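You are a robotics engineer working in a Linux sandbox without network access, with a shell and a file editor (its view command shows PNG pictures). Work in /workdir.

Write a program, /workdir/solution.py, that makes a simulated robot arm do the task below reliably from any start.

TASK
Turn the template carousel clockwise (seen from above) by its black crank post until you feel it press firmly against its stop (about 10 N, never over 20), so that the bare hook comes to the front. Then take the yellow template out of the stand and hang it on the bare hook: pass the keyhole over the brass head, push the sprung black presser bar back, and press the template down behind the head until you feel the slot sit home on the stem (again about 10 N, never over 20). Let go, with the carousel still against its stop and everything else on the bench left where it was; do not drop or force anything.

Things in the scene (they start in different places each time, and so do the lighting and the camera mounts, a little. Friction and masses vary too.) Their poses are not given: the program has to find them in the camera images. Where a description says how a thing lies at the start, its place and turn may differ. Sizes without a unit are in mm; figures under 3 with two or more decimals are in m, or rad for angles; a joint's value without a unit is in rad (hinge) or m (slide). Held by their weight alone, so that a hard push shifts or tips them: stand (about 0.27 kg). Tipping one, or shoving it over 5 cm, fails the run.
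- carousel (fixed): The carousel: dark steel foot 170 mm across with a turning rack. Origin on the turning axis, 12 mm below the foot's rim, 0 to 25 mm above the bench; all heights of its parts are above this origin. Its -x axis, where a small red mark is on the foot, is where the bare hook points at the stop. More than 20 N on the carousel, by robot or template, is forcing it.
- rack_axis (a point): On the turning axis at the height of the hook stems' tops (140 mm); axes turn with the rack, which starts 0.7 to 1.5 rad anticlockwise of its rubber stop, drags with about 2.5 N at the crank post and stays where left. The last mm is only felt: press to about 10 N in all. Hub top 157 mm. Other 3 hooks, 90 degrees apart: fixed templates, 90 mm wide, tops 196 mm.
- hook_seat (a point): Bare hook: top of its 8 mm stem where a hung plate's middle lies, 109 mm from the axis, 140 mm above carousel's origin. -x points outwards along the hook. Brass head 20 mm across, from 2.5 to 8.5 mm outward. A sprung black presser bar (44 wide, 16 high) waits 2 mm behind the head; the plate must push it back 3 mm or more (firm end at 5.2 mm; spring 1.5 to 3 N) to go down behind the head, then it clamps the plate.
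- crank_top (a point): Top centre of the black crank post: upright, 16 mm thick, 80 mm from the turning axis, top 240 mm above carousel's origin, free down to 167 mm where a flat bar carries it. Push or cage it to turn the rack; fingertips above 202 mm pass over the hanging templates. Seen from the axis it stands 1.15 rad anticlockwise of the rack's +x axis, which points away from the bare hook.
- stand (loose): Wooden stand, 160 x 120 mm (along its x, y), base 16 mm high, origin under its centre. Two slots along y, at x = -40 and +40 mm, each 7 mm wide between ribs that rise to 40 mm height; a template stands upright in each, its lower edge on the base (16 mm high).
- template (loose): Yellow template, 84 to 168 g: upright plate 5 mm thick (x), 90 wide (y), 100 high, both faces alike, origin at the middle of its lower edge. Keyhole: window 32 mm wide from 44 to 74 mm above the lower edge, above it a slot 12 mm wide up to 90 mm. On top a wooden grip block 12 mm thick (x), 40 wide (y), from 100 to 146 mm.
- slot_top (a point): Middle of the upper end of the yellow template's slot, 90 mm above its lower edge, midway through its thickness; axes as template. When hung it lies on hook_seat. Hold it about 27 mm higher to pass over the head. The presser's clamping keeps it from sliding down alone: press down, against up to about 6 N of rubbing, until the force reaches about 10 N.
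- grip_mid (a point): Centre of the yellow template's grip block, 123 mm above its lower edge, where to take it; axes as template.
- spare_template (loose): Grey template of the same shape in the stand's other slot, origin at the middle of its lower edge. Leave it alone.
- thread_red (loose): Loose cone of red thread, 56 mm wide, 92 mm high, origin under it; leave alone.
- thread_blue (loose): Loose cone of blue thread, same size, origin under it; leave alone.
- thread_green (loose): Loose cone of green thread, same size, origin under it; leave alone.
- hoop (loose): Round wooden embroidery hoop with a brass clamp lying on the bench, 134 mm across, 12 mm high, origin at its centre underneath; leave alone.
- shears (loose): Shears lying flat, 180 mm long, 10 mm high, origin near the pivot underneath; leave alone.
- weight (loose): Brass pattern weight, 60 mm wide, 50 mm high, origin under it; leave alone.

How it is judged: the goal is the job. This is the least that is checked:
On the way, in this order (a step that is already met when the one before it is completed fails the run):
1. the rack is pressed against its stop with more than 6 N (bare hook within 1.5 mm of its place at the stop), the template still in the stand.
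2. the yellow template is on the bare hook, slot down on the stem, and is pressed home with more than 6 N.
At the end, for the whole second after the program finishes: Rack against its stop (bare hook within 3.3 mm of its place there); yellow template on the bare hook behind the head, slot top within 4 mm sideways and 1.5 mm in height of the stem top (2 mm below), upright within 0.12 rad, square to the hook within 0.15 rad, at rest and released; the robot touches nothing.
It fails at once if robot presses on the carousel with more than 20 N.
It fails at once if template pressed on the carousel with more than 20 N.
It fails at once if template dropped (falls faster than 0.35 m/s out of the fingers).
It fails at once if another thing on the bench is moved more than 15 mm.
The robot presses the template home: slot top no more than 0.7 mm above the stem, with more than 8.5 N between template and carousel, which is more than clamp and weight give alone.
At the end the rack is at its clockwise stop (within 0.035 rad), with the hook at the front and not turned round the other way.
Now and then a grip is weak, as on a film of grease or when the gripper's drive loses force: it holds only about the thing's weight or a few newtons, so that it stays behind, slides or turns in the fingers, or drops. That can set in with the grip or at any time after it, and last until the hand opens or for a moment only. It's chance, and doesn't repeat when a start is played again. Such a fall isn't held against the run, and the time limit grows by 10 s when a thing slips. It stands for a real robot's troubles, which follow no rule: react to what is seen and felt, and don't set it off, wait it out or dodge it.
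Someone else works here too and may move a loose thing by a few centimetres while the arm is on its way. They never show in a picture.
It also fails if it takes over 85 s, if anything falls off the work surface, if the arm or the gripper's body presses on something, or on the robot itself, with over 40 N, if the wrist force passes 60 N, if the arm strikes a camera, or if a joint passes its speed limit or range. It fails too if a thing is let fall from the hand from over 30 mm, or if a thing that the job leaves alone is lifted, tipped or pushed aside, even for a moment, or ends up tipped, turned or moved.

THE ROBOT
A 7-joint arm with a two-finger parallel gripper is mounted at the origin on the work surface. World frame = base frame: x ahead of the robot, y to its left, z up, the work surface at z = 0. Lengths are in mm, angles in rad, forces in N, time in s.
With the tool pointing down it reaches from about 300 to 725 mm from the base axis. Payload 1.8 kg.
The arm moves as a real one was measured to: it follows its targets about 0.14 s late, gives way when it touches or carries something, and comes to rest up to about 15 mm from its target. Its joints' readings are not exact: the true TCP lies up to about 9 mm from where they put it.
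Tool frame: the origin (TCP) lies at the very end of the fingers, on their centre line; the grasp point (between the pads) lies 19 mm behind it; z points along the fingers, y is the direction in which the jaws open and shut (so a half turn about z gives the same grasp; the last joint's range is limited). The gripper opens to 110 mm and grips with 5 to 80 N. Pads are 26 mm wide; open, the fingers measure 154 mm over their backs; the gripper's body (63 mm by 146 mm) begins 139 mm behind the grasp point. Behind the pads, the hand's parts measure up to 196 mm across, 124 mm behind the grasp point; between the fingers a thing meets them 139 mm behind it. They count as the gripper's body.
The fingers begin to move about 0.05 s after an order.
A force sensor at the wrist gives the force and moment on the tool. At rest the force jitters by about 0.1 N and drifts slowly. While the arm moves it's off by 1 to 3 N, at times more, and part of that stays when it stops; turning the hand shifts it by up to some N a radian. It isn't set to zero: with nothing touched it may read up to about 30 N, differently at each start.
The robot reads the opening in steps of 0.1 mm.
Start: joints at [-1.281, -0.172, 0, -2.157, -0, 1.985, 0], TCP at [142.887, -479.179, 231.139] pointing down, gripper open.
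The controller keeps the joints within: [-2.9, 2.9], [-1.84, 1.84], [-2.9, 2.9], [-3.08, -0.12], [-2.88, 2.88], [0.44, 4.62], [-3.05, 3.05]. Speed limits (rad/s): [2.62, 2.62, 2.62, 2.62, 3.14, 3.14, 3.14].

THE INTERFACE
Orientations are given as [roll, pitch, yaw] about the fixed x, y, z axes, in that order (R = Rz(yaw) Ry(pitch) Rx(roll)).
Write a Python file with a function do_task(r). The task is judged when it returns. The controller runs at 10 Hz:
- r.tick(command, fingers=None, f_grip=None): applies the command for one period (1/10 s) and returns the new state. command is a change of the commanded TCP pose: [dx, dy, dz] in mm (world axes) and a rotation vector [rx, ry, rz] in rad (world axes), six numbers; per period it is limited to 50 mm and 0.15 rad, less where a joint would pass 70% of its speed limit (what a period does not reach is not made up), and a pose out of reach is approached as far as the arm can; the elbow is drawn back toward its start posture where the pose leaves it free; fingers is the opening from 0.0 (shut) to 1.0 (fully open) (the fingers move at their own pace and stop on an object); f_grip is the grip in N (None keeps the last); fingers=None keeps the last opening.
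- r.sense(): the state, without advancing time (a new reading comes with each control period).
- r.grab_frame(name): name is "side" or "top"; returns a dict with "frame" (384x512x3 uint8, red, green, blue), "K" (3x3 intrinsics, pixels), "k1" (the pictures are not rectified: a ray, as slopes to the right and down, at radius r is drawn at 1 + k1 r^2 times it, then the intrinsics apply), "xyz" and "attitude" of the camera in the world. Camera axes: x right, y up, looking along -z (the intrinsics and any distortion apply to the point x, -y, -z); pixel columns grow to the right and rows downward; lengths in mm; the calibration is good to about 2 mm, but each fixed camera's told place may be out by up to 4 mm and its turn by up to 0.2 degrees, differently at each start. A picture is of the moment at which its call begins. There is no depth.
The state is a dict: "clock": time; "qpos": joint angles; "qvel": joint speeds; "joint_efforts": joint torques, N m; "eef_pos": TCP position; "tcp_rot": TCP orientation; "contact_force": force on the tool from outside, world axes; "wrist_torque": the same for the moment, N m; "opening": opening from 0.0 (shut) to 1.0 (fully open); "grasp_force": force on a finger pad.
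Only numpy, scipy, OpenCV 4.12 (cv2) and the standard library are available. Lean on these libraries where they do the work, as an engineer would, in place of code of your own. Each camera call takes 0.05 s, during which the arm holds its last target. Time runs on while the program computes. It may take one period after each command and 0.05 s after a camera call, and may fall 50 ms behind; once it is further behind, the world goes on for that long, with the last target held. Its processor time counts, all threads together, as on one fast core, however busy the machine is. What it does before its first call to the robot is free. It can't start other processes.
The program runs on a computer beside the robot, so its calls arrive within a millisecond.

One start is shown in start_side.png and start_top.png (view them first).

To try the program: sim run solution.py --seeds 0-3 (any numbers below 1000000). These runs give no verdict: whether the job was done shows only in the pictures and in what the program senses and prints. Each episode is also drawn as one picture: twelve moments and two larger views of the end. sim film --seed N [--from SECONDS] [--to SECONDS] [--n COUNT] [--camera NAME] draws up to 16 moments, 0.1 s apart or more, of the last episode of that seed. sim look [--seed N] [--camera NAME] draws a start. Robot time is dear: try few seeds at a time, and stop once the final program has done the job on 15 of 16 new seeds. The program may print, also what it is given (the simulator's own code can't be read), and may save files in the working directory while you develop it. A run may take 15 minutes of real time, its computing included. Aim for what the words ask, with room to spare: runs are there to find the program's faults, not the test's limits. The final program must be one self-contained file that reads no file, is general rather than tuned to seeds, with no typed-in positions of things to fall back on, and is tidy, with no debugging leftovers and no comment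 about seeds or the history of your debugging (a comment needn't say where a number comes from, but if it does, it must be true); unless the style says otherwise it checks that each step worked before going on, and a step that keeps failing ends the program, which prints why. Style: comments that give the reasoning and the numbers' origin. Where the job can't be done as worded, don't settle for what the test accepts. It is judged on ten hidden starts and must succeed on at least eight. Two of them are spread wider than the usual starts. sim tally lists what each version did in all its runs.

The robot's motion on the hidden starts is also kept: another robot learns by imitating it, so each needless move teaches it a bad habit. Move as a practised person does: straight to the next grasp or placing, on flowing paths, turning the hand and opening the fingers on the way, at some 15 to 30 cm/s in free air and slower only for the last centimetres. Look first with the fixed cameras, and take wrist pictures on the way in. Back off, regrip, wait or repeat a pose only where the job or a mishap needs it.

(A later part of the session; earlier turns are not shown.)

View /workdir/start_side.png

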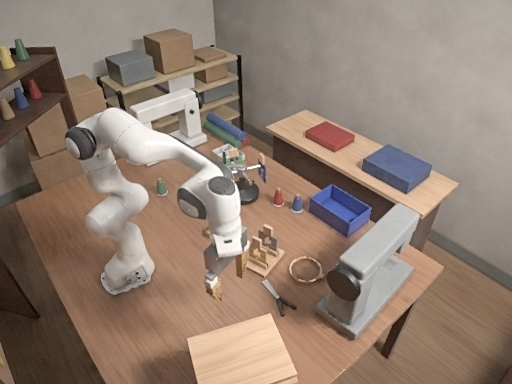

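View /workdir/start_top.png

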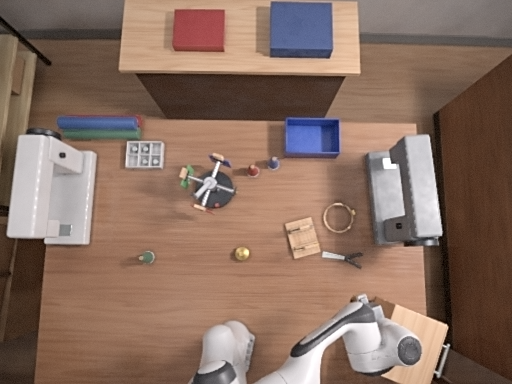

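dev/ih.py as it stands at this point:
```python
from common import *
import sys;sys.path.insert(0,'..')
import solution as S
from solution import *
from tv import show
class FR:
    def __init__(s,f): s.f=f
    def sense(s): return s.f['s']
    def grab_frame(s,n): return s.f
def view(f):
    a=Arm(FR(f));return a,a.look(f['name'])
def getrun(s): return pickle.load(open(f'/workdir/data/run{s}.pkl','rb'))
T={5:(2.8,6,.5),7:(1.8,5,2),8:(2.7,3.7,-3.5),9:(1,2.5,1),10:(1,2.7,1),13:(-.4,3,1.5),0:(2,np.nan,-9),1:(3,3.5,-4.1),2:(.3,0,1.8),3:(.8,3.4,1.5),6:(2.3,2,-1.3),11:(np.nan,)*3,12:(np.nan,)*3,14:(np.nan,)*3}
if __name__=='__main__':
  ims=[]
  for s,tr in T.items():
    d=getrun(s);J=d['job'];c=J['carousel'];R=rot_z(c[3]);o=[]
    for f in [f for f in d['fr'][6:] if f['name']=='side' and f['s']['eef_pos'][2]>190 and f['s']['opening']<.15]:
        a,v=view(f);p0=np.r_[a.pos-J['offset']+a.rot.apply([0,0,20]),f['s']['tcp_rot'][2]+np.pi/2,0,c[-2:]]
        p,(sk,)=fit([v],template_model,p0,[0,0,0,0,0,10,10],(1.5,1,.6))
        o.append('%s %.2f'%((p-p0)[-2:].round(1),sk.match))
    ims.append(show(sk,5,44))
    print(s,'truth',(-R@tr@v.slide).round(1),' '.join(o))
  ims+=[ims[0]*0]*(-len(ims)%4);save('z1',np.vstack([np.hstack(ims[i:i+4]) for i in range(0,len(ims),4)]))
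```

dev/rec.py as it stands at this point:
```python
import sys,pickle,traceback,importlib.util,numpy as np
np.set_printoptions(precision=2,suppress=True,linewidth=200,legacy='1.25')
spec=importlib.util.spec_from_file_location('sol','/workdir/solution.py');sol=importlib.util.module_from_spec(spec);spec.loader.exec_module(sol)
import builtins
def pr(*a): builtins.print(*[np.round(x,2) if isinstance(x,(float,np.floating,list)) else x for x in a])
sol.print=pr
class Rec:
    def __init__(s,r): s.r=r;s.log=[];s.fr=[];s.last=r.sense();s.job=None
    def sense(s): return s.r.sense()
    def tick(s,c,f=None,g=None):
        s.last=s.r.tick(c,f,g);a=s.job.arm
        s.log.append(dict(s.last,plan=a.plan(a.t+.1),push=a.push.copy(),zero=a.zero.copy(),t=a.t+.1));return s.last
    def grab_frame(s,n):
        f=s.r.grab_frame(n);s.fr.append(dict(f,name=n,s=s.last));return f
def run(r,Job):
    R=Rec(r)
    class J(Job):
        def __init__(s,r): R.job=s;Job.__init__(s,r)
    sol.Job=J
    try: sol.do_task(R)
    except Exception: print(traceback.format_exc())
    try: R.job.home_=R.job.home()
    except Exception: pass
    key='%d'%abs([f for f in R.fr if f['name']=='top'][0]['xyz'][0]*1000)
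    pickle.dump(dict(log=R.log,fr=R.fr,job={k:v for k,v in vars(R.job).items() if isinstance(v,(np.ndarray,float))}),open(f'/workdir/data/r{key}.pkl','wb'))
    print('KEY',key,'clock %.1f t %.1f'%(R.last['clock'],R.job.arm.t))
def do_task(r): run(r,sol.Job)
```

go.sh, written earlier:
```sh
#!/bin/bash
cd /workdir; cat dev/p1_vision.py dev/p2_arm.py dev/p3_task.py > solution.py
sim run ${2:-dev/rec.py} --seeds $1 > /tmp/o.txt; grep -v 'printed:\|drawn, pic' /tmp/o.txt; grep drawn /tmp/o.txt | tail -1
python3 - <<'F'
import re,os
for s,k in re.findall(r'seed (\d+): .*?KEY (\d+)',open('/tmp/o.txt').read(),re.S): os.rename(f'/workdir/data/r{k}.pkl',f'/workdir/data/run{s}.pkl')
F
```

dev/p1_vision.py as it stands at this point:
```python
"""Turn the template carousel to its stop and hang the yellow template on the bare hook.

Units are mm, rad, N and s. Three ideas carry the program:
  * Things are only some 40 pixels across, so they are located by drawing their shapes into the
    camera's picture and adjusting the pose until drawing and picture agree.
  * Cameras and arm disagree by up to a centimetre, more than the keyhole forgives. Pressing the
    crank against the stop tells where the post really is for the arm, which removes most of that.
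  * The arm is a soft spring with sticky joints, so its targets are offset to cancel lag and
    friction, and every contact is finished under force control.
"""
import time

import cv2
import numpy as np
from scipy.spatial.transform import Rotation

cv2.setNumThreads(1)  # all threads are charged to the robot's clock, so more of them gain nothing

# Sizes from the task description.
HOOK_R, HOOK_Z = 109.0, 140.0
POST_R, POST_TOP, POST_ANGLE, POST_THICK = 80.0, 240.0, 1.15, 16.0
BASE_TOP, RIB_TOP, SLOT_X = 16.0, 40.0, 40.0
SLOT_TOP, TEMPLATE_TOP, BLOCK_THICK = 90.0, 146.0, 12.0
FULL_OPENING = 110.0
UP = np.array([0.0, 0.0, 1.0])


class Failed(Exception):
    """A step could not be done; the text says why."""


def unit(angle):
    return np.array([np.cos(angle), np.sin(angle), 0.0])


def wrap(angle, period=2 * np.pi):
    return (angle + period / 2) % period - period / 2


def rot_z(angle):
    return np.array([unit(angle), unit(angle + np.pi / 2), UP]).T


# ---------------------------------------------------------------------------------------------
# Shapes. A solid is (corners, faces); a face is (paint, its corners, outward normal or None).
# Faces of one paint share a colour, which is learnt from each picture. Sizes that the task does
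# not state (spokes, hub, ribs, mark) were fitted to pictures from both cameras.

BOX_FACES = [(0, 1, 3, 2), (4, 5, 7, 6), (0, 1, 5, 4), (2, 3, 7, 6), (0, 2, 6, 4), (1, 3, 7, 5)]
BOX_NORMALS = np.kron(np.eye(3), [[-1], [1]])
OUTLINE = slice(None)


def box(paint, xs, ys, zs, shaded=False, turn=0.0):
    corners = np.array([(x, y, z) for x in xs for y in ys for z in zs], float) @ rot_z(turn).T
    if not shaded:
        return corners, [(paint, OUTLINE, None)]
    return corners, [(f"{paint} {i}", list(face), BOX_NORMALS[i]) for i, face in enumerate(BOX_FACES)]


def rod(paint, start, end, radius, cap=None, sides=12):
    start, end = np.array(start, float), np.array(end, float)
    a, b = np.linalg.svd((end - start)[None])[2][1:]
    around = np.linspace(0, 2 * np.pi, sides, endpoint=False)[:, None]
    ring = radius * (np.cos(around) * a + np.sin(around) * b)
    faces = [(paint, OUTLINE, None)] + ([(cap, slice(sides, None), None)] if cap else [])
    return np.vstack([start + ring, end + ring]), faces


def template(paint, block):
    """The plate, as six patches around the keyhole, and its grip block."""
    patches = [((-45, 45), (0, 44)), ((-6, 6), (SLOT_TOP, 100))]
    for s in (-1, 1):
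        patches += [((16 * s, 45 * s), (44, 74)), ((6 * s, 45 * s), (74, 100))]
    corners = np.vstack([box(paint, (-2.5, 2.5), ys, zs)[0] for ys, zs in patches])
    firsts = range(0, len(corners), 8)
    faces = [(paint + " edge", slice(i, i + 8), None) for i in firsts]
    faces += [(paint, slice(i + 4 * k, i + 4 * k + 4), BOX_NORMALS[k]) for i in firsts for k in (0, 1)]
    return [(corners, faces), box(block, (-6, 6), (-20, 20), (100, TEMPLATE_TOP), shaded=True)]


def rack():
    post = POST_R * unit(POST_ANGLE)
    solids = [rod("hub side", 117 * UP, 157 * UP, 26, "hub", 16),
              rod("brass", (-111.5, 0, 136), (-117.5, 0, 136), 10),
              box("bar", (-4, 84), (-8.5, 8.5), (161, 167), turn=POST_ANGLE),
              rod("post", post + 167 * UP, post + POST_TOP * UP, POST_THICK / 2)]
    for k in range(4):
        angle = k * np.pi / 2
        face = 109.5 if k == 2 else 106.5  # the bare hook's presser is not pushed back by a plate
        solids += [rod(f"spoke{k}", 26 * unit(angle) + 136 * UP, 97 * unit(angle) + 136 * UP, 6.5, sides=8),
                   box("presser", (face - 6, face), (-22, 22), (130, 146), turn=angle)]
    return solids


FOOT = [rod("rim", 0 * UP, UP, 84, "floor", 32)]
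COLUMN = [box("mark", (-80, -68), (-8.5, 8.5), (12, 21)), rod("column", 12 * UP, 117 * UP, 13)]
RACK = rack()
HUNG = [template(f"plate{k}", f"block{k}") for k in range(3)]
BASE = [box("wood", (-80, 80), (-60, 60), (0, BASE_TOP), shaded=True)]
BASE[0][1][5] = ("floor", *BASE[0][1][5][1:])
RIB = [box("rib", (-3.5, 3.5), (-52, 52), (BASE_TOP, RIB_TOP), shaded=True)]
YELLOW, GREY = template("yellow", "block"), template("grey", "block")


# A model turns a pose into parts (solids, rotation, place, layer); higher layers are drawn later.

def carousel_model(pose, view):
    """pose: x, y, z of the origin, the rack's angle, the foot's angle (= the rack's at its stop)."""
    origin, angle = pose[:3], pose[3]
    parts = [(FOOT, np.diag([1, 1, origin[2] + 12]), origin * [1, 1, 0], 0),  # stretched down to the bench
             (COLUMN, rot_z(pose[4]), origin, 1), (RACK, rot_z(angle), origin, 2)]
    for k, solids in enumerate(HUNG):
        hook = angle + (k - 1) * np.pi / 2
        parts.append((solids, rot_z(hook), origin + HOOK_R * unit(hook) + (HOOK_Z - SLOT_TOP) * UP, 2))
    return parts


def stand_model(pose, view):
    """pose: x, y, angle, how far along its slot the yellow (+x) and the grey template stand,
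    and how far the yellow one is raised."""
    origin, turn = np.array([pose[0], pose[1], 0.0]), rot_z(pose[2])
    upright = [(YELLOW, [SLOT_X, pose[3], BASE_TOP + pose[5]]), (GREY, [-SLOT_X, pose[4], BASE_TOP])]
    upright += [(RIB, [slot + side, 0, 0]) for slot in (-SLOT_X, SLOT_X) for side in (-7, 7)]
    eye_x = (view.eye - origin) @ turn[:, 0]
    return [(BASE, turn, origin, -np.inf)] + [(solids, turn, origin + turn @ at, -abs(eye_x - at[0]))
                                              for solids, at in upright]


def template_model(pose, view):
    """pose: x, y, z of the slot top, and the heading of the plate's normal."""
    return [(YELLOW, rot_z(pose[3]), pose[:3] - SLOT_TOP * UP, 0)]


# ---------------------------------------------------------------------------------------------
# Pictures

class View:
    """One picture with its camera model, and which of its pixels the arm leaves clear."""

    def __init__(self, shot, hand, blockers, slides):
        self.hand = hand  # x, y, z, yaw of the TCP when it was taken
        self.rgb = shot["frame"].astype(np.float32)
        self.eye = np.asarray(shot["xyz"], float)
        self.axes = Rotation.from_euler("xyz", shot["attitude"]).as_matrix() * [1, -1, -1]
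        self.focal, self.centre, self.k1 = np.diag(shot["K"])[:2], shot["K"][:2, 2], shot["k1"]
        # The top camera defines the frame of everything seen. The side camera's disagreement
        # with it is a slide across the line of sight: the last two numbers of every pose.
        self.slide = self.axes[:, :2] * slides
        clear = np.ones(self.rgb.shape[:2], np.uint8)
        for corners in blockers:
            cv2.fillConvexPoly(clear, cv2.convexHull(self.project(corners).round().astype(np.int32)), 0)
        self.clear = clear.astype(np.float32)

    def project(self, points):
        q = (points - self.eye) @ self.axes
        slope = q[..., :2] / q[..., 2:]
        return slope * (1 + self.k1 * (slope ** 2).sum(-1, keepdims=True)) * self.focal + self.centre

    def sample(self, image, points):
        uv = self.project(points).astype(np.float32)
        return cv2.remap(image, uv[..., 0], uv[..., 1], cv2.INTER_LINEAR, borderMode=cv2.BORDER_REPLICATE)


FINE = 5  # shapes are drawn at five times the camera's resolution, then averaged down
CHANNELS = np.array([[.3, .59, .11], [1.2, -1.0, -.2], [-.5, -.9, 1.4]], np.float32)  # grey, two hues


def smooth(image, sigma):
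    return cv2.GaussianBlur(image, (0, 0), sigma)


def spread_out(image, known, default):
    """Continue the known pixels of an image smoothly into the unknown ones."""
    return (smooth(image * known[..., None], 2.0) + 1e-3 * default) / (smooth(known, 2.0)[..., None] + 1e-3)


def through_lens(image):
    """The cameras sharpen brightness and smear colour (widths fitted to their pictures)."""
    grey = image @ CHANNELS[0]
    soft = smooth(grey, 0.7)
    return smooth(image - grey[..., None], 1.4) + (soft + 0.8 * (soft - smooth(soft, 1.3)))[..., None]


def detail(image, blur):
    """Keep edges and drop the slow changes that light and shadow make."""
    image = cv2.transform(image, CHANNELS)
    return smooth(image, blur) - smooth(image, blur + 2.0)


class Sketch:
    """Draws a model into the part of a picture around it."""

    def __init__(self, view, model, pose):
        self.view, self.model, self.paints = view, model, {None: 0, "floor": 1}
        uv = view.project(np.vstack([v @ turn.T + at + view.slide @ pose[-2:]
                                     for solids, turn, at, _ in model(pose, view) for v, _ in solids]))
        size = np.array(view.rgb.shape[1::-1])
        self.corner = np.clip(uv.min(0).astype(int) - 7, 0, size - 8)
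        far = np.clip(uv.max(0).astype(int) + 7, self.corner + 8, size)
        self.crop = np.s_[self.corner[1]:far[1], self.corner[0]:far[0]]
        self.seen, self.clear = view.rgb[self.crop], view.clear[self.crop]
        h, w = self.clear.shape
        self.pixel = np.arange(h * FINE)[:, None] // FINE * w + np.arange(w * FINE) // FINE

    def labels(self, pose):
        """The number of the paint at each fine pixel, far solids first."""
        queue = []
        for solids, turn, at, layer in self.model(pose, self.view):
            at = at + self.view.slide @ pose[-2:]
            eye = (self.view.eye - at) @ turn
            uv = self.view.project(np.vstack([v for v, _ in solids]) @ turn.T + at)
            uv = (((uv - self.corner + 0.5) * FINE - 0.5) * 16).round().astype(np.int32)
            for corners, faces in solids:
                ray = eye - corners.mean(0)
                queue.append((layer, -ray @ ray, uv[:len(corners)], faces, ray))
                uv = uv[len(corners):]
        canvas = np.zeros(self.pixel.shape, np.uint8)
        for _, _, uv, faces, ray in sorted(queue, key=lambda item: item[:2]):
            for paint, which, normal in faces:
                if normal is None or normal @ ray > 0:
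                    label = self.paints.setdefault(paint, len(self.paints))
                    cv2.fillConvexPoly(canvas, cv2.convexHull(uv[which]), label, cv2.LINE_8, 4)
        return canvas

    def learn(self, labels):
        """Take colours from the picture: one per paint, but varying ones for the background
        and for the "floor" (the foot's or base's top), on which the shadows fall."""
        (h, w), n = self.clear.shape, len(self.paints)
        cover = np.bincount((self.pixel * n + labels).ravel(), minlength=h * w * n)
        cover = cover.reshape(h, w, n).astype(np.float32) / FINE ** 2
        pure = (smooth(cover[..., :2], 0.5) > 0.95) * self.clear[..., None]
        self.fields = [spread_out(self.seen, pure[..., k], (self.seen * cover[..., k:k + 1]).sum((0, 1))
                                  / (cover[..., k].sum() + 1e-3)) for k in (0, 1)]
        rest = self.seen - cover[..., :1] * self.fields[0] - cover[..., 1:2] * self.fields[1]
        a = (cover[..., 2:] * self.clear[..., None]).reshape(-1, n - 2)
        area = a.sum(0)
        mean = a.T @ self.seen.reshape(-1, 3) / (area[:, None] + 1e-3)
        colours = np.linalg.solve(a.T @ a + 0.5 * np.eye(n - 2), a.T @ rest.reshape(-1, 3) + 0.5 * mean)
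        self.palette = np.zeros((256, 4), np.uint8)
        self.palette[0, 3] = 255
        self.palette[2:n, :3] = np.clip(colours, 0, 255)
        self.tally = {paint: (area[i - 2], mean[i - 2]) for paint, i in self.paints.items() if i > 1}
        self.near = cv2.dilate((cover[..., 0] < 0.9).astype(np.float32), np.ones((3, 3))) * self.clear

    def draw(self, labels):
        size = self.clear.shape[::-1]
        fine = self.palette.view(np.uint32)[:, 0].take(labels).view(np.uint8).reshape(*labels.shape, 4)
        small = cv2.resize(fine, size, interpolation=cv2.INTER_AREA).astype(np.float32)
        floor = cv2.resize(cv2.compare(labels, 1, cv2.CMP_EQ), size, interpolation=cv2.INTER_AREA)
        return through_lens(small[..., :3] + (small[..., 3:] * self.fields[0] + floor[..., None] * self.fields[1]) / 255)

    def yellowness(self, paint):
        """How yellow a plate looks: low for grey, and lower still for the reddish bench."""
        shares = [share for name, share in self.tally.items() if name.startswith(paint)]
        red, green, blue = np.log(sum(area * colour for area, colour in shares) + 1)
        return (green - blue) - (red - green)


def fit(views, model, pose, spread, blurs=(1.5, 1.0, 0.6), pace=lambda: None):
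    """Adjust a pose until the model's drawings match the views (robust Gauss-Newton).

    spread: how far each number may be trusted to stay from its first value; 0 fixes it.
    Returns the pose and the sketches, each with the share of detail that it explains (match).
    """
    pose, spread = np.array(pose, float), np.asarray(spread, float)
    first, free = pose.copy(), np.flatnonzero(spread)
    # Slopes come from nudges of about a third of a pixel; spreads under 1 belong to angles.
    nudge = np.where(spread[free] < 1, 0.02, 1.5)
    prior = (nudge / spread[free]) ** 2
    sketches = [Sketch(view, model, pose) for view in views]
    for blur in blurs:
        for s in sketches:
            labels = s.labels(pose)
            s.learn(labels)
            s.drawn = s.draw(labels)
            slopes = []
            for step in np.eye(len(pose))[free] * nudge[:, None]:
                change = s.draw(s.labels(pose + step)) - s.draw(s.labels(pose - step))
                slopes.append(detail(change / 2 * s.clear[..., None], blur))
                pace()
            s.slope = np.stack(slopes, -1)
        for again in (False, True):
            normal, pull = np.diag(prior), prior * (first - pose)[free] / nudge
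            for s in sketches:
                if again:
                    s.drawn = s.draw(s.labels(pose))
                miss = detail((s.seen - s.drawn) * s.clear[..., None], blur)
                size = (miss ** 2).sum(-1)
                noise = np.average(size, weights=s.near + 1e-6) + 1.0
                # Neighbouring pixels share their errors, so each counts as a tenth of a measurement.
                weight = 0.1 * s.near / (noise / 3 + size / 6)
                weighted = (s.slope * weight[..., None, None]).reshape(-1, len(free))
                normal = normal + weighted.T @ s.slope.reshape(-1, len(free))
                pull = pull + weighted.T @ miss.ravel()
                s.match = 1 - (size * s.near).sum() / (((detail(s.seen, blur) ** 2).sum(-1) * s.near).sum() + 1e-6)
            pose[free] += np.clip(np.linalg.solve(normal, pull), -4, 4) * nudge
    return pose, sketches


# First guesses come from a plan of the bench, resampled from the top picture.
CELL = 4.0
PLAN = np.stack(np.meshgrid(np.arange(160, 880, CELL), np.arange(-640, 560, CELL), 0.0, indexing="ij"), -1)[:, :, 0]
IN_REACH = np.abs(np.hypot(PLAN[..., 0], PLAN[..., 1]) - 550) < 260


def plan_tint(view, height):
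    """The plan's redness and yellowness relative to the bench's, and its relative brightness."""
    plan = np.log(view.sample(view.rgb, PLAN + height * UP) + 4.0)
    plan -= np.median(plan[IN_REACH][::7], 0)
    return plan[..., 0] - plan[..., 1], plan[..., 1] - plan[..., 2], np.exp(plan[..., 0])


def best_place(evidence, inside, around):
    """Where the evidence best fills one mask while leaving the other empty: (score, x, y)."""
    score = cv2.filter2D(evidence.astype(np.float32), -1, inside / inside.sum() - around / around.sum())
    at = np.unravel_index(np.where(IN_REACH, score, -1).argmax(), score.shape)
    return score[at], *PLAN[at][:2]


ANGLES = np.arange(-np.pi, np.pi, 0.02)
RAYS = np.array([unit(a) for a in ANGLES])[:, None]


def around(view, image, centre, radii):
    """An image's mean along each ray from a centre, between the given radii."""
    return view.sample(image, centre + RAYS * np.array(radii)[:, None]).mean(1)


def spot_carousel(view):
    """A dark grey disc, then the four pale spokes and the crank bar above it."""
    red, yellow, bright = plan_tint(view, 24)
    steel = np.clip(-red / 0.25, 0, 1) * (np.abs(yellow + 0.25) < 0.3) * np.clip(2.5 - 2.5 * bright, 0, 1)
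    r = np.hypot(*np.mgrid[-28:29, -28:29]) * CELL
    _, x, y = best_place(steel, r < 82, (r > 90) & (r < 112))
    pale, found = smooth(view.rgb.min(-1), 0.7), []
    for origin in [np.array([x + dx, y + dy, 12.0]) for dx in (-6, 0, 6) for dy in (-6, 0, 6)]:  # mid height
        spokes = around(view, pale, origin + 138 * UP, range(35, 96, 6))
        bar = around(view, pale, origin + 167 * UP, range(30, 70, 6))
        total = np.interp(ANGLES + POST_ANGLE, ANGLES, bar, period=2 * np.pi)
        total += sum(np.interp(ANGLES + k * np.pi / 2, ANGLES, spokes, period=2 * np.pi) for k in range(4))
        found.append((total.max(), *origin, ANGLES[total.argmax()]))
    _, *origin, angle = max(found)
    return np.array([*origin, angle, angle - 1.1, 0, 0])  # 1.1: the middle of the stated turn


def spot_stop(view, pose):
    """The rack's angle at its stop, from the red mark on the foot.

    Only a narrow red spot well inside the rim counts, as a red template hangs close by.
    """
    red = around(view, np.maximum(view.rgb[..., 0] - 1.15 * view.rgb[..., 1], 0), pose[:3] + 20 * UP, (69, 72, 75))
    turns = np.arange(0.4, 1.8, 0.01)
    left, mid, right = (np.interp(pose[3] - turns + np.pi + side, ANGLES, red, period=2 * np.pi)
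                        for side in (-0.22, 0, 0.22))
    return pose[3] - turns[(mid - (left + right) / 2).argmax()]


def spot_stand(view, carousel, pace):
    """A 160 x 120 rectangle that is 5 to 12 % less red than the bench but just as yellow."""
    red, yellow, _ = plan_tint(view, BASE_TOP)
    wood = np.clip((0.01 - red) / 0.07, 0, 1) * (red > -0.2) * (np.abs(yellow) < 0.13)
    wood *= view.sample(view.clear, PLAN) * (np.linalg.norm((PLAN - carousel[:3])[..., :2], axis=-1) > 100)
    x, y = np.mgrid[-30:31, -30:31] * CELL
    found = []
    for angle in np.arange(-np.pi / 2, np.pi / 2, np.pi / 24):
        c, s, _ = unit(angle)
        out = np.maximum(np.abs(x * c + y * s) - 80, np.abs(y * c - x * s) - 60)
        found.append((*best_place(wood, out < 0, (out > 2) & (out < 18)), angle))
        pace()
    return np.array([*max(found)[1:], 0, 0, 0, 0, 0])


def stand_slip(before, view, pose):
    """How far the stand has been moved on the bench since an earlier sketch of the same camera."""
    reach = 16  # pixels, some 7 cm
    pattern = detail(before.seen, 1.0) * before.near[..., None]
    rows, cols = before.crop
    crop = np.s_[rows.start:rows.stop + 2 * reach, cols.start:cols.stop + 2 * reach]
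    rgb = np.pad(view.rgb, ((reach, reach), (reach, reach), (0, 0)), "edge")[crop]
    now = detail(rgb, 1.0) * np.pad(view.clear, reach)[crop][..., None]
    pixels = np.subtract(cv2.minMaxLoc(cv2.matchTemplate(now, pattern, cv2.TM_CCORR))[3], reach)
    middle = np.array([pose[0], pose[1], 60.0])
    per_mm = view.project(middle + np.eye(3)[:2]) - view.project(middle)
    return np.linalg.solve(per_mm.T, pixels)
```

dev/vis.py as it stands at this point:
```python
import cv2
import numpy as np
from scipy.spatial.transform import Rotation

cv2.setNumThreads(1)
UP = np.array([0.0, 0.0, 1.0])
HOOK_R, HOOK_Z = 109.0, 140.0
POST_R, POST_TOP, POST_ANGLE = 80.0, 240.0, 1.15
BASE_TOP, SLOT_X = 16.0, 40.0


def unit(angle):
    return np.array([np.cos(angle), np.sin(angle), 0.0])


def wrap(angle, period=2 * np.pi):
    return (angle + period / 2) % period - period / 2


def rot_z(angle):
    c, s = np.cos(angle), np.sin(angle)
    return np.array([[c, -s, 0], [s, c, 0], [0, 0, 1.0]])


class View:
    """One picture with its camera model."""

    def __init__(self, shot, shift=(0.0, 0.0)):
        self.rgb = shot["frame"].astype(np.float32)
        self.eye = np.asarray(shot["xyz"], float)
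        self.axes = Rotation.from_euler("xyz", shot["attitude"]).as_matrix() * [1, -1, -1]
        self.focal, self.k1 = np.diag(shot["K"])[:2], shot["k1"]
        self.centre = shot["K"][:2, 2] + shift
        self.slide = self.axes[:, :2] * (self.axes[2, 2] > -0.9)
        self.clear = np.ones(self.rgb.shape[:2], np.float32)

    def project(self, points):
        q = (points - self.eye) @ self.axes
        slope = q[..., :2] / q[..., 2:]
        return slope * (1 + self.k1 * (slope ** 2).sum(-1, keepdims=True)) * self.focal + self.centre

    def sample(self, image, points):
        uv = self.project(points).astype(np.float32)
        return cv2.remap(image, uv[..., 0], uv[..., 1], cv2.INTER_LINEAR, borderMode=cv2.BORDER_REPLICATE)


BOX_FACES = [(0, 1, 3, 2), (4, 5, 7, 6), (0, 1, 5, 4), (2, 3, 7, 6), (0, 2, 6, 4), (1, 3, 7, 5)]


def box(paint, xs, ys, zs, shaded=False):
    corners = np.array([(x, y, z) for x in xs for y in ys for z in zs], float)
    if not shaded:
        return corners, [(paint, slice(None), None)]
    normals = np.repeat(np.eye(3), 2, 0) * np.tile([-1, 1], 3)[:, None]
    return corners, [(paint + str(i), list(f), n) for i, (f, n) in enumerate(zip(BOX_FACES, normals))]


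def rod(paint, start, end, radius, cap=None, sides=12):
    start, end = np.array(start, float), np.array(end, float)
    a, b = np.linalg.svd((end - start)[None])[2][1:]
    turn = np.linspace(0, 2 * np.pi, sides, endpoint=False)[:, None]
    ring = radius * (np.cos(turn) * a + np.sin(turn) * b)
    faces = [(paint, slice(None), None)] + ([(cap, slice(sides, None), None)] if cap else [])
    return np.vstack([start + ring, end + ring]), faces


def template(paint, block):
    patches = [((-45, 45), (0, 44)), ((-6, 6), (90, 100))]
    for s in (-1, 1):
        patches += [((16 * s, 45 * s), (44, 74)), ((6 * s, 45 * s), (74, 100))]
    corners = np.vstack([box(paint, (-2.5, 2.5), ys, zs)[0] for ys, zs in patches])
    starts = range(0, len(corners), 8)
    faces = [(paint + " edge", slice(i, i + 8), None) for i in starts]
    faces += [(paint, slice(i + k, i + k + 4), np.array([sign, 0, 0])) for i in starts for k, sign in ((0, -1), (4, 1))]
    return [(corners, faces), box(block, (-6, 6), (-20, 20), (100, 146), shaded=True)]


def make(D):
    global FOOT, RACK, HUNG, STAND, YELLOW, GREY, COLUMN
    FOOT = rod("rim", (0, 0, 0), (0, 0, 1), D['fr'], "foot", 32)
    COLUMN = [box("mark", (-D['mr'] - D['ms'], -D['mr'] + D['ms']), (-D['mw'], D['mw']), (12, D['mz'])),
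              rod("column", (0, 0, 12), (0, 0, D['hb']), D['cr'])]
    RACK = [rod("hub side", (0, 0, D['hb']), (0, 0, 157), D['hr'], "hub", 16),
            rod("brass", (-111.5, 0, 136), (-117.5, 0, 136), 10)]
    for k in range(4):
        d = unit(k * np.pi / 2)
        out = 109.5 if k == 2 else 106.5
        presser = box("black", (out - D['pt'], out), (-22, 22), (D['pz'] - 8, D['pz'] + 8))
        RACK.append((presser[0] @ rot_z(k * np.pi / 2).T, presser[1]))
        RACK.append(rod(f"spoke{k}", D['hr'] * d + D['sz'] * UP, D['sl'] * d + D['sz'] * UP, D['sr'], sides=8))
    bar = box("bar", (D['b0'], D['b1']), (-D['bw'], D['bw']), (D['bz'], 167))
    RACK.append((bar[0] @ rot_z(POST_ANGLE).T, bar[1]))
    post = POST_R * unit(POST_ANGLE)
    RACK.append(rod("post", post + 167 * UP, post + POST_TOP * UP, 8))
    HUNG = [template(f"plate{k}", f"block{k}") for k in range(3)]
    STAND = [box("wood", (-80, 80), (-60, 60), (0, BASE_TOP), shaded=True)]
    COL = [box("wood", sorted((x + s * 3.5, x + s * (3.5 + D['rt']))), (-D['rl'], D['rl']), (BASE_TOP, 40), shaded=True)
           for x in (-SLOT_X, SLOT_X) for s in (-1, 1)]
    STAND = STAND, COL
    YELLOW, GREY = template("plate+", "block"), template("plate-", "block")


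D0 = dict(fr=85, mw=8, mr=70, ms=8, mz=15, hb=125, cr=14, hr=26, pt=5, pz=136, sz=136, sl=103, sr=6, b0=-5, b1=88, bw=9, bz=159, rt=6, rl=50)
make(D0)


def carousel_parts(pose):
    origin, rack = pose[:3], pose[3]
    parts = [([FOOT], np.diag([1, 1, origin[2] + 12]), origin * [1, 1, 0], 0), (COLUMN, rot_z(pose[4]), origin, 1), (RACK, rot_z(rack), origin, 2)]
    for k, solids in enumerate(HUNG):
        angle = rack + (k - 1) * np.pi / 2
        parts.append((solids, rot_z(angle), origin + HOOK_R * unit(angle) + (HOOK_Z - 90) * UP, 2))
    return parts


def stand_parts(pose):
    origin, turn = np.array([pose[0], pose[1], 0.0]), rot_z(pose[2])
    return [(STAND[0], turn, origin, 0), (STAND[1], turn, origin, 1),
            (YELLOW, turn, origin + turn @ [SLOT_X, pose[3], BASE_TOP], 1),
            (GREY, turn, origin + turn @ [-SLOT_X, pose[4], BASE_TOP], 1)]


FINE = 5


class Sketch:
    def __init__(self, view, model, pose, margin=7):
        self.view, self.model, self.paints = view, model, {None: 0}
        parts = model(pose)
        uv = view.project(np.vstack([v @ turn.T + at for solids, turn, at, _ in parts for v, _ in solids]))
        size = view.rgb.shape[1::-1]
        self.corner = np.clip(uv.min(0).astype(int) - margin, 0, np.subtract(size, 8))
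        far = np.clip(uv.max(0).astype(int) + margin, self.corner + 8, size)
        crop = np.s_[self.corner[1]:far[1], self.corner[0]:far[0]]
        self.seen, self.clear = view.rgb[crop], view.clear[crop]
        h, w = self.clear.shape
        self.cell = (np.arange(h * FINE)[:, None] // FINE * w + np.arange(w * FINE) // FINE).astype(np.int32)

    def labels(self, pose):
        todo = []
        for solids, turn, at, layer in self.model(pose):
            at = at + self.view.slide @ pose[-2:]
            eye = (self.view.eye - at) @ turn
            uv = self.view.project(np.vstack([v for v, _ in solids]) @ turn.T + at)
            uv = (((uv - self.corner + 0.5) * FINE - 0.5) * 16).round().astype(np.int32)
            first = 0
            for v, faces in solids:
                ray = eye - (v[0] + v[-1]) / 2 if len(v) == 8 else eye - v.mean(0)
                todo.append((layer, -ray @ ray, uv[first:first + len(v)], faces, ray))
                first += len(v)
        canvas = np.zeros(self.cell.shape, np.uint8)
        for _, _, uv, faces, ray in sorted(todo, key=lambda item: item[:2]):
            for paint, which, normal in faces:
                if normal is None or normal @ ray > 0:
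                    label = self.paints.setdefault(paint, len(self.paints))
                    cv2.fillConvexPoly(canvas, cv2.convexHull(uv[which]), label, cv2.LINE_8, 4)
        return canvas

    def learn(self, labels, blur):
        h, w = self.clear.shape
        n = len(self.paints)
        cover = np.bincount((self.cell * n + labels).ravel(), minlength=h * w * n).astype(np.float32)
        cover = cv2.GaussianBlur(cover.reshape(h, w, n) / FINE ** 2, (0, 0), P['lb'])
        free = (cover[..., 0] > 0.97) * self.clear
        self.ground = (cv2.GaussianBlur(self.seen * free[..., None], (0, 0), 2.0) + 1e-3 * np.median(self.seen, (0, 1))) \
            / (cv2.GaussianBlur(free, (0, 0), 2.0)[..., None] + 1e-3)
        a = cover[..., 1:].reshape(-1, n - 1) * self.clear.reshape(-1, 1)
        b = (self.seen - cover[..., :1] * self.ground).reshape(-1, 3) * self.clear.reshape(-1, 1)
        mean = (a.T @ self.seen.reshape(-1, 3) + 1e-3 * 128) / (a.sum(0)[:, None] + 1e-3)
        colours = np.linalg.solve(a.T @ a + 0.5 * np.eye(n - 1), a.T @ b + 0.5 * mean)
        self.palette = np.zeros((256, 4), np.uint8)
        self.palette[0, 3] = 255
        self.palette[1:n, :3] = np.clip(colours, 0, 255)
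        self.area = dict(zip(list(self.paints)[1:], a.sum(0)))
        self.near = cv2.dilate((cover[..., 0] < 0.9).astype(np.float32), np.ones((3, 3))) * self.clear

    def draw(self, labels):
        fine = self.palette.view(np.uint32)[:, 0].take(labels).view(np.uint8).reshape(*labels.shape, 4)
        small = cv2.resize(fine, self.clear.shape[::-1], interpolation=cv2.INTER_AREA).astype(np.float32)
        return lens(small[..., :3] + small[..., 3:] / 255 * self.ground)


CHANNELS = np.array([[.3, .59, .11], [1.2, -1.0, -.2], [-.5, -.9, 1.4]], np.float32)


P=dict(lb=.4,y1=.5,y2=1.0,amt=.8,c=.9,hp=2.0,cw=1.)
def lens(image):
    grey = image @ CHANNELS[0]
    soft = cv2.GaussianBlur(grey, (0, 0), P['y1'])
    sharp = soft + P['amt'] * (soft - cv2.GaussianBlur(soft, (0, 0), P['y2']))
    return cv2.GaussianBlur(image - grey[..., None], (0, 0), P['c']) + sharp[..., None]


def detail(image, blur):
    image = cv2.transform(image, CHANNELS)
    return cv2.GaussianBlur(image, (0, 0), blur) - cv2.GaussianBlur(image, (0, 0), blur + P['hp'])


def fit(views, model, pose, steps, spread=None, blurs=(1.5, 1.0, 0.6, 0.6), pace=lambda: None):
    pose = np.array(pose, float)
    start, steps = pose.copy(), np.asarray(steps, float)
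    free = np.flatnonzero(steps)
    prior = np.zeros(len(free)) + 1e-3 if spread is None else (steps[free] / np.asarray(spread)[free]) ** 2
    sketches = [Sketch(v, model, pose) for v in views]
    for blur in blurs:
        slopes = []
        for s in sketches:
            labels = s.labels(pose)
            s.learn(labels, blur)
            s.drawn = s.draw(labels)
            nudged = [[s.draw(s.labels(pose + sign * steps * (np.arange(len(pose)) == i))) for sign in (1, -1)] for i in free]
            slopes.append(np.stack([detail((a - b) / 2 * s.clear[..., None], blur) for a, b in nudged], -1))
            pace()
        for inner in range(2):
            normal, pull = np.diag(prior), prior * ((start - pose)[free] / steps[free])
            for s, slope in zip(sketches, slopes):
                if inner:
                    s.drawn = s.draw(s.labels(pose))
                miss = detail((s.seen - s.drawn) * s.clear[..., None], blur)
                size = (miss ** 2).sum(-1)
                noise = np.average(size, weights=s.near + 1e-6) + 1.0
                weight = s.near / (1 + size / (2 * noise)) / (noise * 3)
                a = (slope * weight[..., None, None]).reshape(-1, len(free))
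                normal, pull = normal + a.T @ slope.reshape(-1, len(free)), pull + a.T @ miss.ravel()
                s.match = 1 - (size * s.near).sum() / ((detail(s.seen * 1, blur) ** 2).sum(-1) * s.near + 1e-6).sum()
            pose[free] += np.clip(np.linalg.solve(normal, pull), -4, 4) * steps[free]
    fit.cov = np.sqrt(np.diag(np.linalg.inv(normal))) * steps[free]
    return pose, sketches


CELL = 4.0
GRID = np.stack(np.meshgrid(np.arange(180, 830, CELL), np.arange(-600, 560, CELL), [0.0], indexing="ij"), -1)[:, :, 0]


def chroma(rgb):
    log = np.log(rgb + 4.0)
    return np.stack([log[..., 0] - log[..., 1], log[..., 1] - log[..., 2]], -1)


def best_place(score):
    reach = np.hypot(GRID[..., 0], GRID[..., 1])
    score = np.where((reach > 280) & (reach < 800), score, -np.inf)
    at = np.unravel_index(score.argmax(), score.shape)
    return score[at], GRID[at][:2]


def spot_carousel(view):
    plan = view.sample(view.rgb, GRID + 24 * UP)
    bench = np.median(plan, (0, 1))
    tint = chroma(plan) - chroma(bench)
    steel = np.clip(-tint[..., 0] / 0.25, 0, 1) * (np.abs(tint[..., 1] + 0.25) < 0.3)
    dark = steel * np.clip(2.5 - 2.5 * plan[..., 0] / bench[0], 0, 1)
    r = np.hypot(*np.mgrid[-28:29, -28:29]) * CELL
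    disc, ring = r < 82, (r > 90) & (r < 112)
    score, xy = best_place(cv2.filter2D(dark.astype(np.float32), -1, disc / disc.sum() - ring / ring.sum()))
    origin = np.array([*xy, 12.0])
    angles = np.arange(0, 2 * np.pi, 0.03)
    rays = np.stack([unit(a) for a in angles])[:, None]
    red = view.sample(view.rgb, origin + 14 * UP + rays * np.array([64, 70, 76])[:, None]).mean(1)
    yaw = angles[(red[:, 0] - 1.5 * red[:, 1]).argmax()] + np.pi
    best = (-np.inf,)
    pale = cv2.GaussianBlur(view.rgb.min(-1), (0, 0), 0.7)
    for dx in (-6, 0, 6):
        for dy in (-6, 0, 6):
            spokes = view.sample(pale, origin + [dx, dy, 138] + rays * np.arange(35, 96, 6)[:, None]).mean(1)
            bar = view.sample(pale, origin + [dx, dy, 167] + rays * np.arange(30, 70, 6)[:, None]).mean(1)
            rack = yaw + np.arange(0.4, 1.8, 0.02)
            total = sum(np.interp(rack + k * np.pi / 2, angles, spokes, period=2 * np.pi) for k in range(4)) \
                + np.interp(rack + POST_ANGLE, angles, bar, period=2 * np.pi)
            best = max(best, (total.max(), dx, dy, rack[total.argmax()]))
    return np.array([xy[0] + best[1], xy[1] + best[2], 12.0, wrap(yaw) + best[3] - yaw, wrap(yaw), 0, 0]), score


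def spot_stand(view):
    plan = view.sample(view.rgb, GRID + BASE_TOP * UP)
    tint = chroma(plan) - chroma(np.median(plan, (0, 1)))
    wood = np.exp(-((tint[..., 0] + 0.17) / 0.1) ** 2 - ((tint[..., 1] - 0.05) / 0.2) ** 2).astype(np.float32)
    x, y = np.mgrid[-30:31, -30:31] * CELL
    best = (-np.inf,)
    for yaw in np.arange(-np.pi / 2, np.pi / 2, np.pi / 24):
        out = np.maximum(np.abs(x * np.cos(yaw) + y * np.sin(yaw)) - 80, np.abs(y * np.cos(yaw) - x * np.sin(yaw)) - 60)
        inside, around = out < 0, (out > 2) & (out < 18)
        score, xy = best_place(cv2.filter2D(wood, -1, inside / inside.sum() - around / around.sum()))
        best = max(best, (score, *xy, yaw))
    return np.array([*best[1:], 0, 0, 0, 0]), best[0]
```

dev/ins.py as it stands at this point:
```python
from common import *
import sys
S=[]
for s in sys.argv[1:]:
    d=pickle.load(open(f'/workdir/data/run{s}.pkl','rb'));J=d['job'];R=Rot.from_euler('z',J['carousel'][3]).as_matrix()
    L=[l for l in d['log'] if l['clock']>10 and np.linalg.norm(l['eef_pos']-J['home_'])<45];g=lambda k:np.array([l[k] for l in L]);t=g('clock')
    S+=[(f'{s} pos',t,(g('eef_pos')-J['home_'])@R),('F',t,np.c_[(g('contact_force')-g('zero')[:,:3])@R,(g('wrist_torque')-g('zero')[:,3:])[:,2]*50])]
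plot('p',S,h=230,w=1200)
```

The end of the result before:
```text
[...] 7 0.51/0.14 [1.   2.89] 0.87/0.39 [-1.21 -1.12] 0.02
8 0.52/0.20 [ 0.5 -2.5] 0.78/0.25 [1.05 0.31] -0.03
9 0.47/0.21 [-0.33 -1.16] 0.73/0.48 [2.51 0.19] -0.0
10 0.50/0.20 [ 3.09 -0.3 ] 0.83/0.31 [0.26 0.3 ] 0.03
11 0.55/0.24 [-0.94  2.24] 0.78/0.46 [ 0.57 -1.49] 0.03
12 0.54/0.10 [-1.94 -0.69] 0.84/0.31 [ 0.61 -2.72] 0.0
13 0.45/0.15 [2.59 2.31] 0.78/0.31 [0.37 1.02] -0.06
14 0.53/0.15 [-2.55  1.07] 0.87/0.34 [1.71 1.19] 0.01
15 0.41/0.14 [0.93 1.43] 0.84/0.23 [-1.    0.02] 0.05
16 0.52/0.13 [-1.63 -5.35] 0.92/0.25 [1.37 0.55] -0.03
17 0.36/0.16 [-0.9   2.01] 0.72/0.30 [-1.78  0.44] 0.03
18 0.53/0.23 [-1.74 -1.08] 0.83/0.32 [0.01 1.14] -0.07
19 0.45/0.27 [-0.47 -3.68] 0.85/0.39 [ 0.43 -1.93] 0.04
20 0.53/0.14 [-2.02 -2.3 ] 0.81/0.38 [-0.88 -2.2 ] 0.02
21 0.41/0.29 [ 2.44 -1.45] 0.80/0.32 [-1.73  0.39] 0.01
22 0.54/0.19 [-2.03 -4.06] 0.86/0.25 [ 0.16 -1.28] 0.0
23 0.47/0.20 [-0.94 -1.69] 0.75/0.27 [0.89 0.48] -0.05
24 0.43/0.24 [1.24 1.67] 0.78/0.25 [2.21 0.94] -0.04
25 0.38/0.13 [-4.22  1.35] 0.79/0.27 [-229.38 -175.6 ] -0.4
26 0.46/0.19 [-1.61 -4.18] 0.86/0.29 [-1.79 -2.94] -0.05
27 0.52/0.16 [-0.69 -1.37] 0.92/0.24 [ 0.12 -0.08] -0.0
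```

```bash
cd /workdir/dev; python3 - <<'E'
from ih import *
r_=np.hypot(*np.mgrid[-28:29,-28:29])*CELL;I=r_<82;A=(r_>90)&(r_<112);K=I/I.sum()-A/A.sum()
R=[]
for s in range(28):
    d=getrun(s);v=view(d['fr'][0])[1];red,yellow,bright=plan_tint(v,24);c=d['job']['carousel'];dist=np.linalg.norm((PLAN-c[:3])[...,:2],axis=-1);o=[]
    for e in (np.clip(-red/.25,0,1)*(abs(yellow+.25)<.3)*np.clip(2.5-2.5*bright,0,1),
              np.clip(-red/.15,0,1)*(abs(yellow+.25)<.3)*np.clip(3.5-4*bright,0,1),
              np.clip(-red/.15,0,1)*np.clip(-yellow/.12,0,1)*(yellow>-.5)*np.clip(3.5-4*bright,.4,1),
              np.clip(-red/.15,0,1)*np.clip(-yellow/.12,0,1)*(yellow>-.5)):
        sc=np.where(IN_REACH,cv2.filter2D(e.astype(np.float32),-1,K),-1);at=np.unravel_index(sc.argmax(),sc.shape);o+=[sc[dist<30].max(),sc[dist>110].max(),dist[at]]
    sc[dist<110]=-1;R.append(o)
    if s in(6,17,21,25):print(s,np.array(o),PLAN[np.unravel_index(sc.argmax(),sc.shape)],[np.percentile(x[dist<78],[10,50]) for x in (red,yellow,bright)])
R=np.array(R).reshape(28,4,3);print((R[...,0]/R[...,1]).min(0),(R[...,0]-R[...,1]).min(0),R[...,2].max(0))
E
```

```text
6 [0.36 0.17 1.87 0.5  0.23 5.16 0.58 0.23 5.16 0.71 0.27 5.42] [ 500. -636.    0.] [array([-0.26, -0.19]), array([-0.28, -0.26]), array([0.48, 0.61])]
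17 [0.36 0.16 2.2  0.49 0.22 2.2  0.58 0.24 2.2  0.73 0.32 2.2 ] [ 488. -636.    0.] [array([-0.25, -0.21]), array([-0.22, -0.2 ]), array([0.47, 0.67])]
21 [0.41 0.29 2.84 0.57 0.37 2.84 0.63 0.33 3.53 0.71 0.33 2.99] [ 500. -636.    0.] [array([-0.24, -0.2 ]), array([-0.24, -0.21]), array([0.45, 0.61])]
25 [0.38 0.13 4.98 0.52 0.17 4.98 0.6  0.17 1.9  0.74 0.24 3.8 ] [ 500. -636.    0.] [array([-0.23, -0.2 ]), array([-0.21, -0.19]), array([0.48, 0.61])]
[1.39 1.52 1.77 1.99] [0.11 0.18 0.27 0.37] [5.59 5.59 5.79 5.89]
```

```bash
cd /workdir/dev; python3 - <<'E'
t=open('p1_vision.py').read()
t=t.replace("red, yellow, bright = plan_tint","red, yellow = plan_tint").replace("red, yellow, _ = plan_tint","red, yellow = plan_tint")
t=t.replace("np.clip(-red / 0.25, 0, 1) * (np.abs(yellow + 0.25) < 0.3) * np.clip(2.5 - 2.5 * bright, 0, 1)","np.clip(-red / 0.15, 0, 1) * np.clip(-yellow / 0.12, 0, 1) * (yellow > -0.5)  # grey, not blue")
t=t.replace(", np.exp(plan[..., 0])","").replace("The plan's redness and yellowness relative to the bench's, and its relative brightness.","The plan's redness and yellowness relative to the bench's, which cancels the light's colour.").replace("A dark grey disc","A grey disc").replace("np.arange(-640, 560, CELL)","np.arange(-600, 560, CELL)")
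open('p1_vision.py','w').write(t)
E
cat > inj.py <<'E'
import sys,json;sys.path.insert(0,'/workdir/dev')
from rec import *
import rec
PLAN=json.load(open('/workdir/dev/inj.json'))
class P(sol.Job):
    done=False
    def go_to_crank(s):
        v=super().go_to_crank();s.inj=PLAN['%d'%abs(v[0].eye[0]*1000)];print('INJECT',s.inj)
        if 'crank' in s.inj: s.carousel[:2]+=s.inj['crank']
        if 'sag' in s.inj:
            a=s.arm;orig=a.robot.tick;st=dict(t=None,over=False)
            def tick(c,f,g):
                if st['t'] is None and a.state['grasp_force']>45: st['t']=a.t
                if st['t'] and not st['over'] and a.t>st['t']+s.inj['sag']:
                    g=6.
                    if a.gap>20: st['over']=True
                return orig(c,f,g)
            a.robot.tick=tick
        return v
    def sight_template(s):
        super().sight_template()
        if 'miss' in s.inj and not s.done: s.hold=s.hold+s.inj['miss'];s.done=True
    def press_home(s):
        if 'redo' in s.inj and not s.done: s.done=True;return False
        return super().press_home()
    def set_off_for_stand(s,views):
        super().set_off_for_stand(views)
        if 'moved' in s.inj:   # pretend the earlier sighting was elsewhere
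            k=s.stand_sketch;dx,dy=s.inj['moved'];m=np.array([*s.stand[:2],60.]);v=k.view
            J=v.project(m+np.eye(3)[:2])-v.project(m);s.stand[:2]+=np.linalg.solve(J.T,[dx,dy]);s.stand[2]+=.15
            r,c=k.crop;k.crop=np.s_[r.start+dy:r.stop+dy,c.start+dx:c.stop+dx];s.head_for_grasp(sol.HOVER,1.);print('shifted',np.linalg.solve(J.T,[dx,dy]))
def do_task(r): run(r,P)
E
cat > mk.py <<'E'
import sys,json,pickle
T=eval(sys.argv[1])
json.dump({'%d'%abs(pickle.load(open(f'/workdir/data/run{s}.pkl','rb'))['fr'][0]['xyz'][0]*1000):v for s,v in T.items()},open('/workdir/dev/inj.json','w'));print(','.join(map(str,T)))
E
cd ..; dev/go.sh $(python3 dev/mk.py "{0:{},25:{},16:{'miss':[0,5.3,0]},17:{'miss':[0,-5.3,0]},18:{'miss':[0,9,0]},20:{'miss':[0,0,-9]},21:{'sag':2.2},22:{'sag':7.0},23:{'moved':(6,-4)},26:{'redo':1}}") dev/inj.py | grep -v 'yel \|   stand \|KEY\|  stop \|  car '; sim tally | tail -2
```

```text
seed 0: ran (21.55 s)
  peaks (forces smoothed over 0.04 s; joint_speed as a share of its limit): {'wrist_N': 10.88, 'joint_speed': 0.3}
    INJECT {}
    drag 2.55 7.23 0.0
    take 11.45 [ 0.48  0.18 20.01] [-0.21 -0.04 -0.29] [-0.   -0.05  0.01]
    sight 14.1 [-0.12 -0.13 -2.4 ] [0.82 0.68 0.78]
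    depth 16.5 3.05 4.49 [-4.01  1.62  1.37] [0.52 1.67 0.06]
    stall 18.4 [ 1.9  -0.18 -1.37] 0.47
    home 18.8 [ 1.71 -0.19 -1.56] [-2.27  0.54  9.57]
    tug 0.04
    hung 20.05 -2.55 0.77 0.15
seed 25: ran (21.25 s)
  peaks (forces smoothed over 0.04 s; joint_speed as a share of its limit): {'wrist_N': 11.33, 'joint_speed': 0.26}
    INJECT {}
    drag 2.76 6.5 0.0
    take 11.35 [-0.65  0.23 20.21] [-0.53  0.33 -0.41] [0.05 0.12 0.01]
    sight 14.0 [-0.39  0.58 -0.01] [0.87 0.75 0.79]
    depth 16.4 2.0 4.73 [-5.15  0.42  0.5 ] [ 0.11  1.83 -0.09]
    stall 17.9 [ 0.83 -0.13  1.06] 0.1
    home 18.5 [ 0.65 -0.13  0.72] [-2.47 -0.36  9.94]
    tug 1.15
    hung 19.75 -2.03 0.8 0.14
seed 16: ran (22.15 s)
  peaks (forces smoothed over 0.04 s; joint_speed as a share of its limit): {'wrist_N': 11.53, 'joint_speed': 0.32}
    INJECT {'miss': [0, 5.3, 0]}
    drag 2.75 6.69 0.0
    take 11.95 [ 0.33  0.23 20.14] [-0.05  0.06  0.32] [ 0.03 -0.04  0.01]
    sight 14.8 [-0.8   0.46  0.17] [0.87 0.87 0.88]
    depth 17.2 2.94 4.61 [-4.75  0.72  1.52] [ 0.19  1.78 -0.03]
    stall 19.0 [ 2.11 -1.71  0.35] 0.83
    home 19.4 [ 1.87 -1.73  0.12] [-2.52 -0.2  10.12]
    tug 0.31
    hung 20.65 1.36 0.8 0.2
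seed 17: ran (24.95 s)
  peaks (forces smoothed over 0.04 s; joint_speed as a share of its limit): {'wrist_N': 11.34, 'joint_speed': 0.33}
    INJECT {'miss': [0, -5.3, 0]}
    drag 2.68 6.45 0.0
    take 12.75 [ 0.66  0.53 20.71] [ 0.11 -0.    0.84] [-0.12 -0.15  0.  ]
    sight 16.3 [0.62 0.63 1.7 ] [0.69 0.65 0.66]
    depth 18.7 2.74 4.64 [-4.78  0.14  1.58] [0.12 1.8  0.08]
    stall 19.9 [ 2.07 -0.14 15.88] 0.02
    stall 21.5 [0.8  3.01 0.19] -0.11
    home 22.2 [ 0.59  2.96 -0.01] [-2.    0.45  9.92]
    tug 0.7
    hung 23.45 -1.96 0.69 0.18
seed 18: ran (29.2 s)
  peaks (forces smoothed over 0.04 s; joint_speed as a share of its limit): {'wrist_N': 11.75, 'joint_speed': 0.36}
    INJECT {'miss': [0, 9, 0]}
    drag 2.49 5.94 0.0
    take 12.65 [ 0.35  0.02 20.14] [ 0.15  0.28 -0.33] [-0.06 -0.16  0.02]
    The template is not held as it should be; setting it down to take it afresh.
    again [ 482.99 -214.72    3.34    0.05   -4.23    0.     -1.82   -2.27] [0.72 0.58] 0.26 0.26
    take 14.7 [ 0.54  0.31 19.89] [ 0.12 -0.03 -0.95] [-0.05 -0.33  0.03]
    sight 18.15 [-0.52  0.18  0.17] [0.73 0.6  0.57]
    depth 19.85 -9.76 4.62 [-4.81  0.89  0.83] [ 0.32  1.77 -0.1 ]
    depth 22.75 2.99 4.39 [-3.89  1.31  0.52] [ 0.38  1.66 -0.07]
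    stall 24.55 [ 2.22 -1.07  0.27] 1.12
    home 25.95 [ 1.89 -1.43  0.05] [-1.62  1.9   9.49]
    tug 1.42
    nudge 26.45 -5.3 3.22
    hung 27.7 0.89 0.75 0.16
seed 20: ran (25.85 s)
  peaks (forces smoothed over 0.04 s; joint_speed as a share of its limit): {'wrist_N': 11.18, 'joint_speed': 0.31}
    INJECT {'miss': [0, 0, -9]}
    drag 2.63 6.93 0.0
    take 12.55 [ 0.11 -0.1  20.33] [-0.13 -0.37  0.06] [-0.04 -0.05 -0.  ]
    sight 16.2 [-0.49  0.84  1.81] [0.59 0.55 0.66]
    depth 17.8 -10.5 4.37 [-4.77  0.11  1.04] [-0.06  1.7  -0.01]
    depth 20.8 2.73 4.64 [-4.7  -0.26  1.16] [-0.05  1.8   0.02]
    stall 22.4 [1.94 0.07 3.5 ] 0.5
    home 23.1 [1.5  0.   3.28] [-1.83  0.18  9.57]
    tug 0.09
    hung 24.35 -1.19 0.73 0.14
seed 21: ran (32.7 s)
  peaks (forces smoothed over 0.04 s; joint_speed as a share of its limit): {'wrist_N': 11.38, 'joint_speed': 0.38}
    INJECT {'sag': 2.2}
    drag 2.56 6.22 0.0
    take 12.45 [ 0.45 -0.07 20.16] [ 0.2  -0.01 -0.74] [ 0.05 -0.2   0.02]
    The template is not held as it should be; setting it down to take it afresh.
    again [ 425.83 -249.23    0.64    5.78    0.18    0.     -0.07   10.79] [0.73 0.71] 0.2 0.2
    take 22.2 [ 0.43 -0.27 20.83] [ 0.42 -0.43 -0.02] [ 0.   -0.23  0.02]
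    sight 25.65 [0.45 0.57 0.7 ] [0.74 0.77 0.82]
    depth 27.95 2.86 4.38 [-4.68  0.87  0.77] [0.43 1.64 0.06]
    stall 29.45 [2.1  0.69 0.9 ] 0.36
    home 29.95 [1.83 0.57 0.57] [-2.13  1.09  9.73]
    tug 0.18
    hung 31.2 -1.37 0.68 0.12
seed 22: ran (22.25 s)
  peaks (forces smoothed over 0.04 s; joint_speed as a share of its limit): {'wrist_N': 11.14, 'joint_speed': 0.28}
    INJECT {'sag': 7.0}
    drag 2.45 6.8 0.0
    take 12.05 [ 0.48  0.52 20.33] [-0.06 -0.19  0.01] [-0.1  -0.25  0.02]
    sight 15.0 [-0.    1.23 -0.04] [0.63 0.77 0.71]
    depth 17.3 1.9 4.32 [-4.88 -0.58  1.51] [-0.15  1.67 -0.02]
    stall 19.2 [ 0.99 -0.04  0.32] 0.38
    home 19.5 [ 0.52 -0.09  0.14] [-2.97 -0.64 10.44]
    tug 0.32
    hung 20.75 0.74 0.72 0.1
seed 23: ran (23.55 s)
  peaks (forces smoothed over 0.04 s; joint_speed as a share of its limit): {'wrist_N': 11.13, 'joint_speed': 0.42}
    INJECT {'moved': [6, -4]}
    drag 2.61 6.95 0.0
    shifted [36.49  1.79]
    MOVED 10.55 [-37.31  -1.82] [-36.67  -1.81  -0.15   0.     0.     0.     0.     0.  ] 0.86
    take 12.65 [ 0.62  0.18 20.46] [ 1.09 -0.72  0.07] [-0.06 -0.33 -0.02]
    sight 16.2 [0.01 0.31 0.35] [0.69 0.69 0.75]
    depth 18.5 2.84 4.37 [-4.22  0.64  0.98] [0.4  1.65 0.06]
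    stall 20.4 [ 1.92 -0.19 -0.18] 0.9
    home 20.8 [ 1.75 -0.21 -0.35] [-2.43 -0.28 10.16]
    tug 0.05
    hung 22.05 -3.53 0.67 0.14
seed 26: ran (26.4 s)
  peaks (forces smoothed over 0.04 s; joint_speed as a share of its limit): {'wrist_N': 11.64, 'joint_speed': 0.27}
    INJECT {'redo': 1}
    drag 3.01 5.44 0.0
    take 12.15 [ 0.15  0.03 20.29] [-0.19 -0.08 -0.18] [-0.03 -0.05 -0.  ]
    sight 15.3 [-0.64  1.74 -0.07] [0.71 0.79 0.8 ]
    depth 17.6 2.36 4.33 [-4.23 -0.74  1.32] [-0.24  1.67 -0.02]
    stall 19.4 [1.57 0.48 0.89] -0.46
    hung 20.65 1.28 0.79 0.27
    The template is not home yet; gripping it again on the hook.
    stall 22.95 [-0.62  0.43  1.15] -0.08
    home 23.65 [-0.77  0.45  0.98] [-2.44 -0.26 10.01]
    tug 0.89
    hung 24.9 1.44 0.78 0.27
10 run
seed 26 drawn, picture: /workdir/pics/film_70_26.png
version 8, dev/inj.py: 10 runs, on seeds 0,16-18,20-23,25-26; peak wrist force 12 N, highest fall 0 mm, largest shift of a thing to be left alone 0 mm
The program as it stands hasn't run.
```

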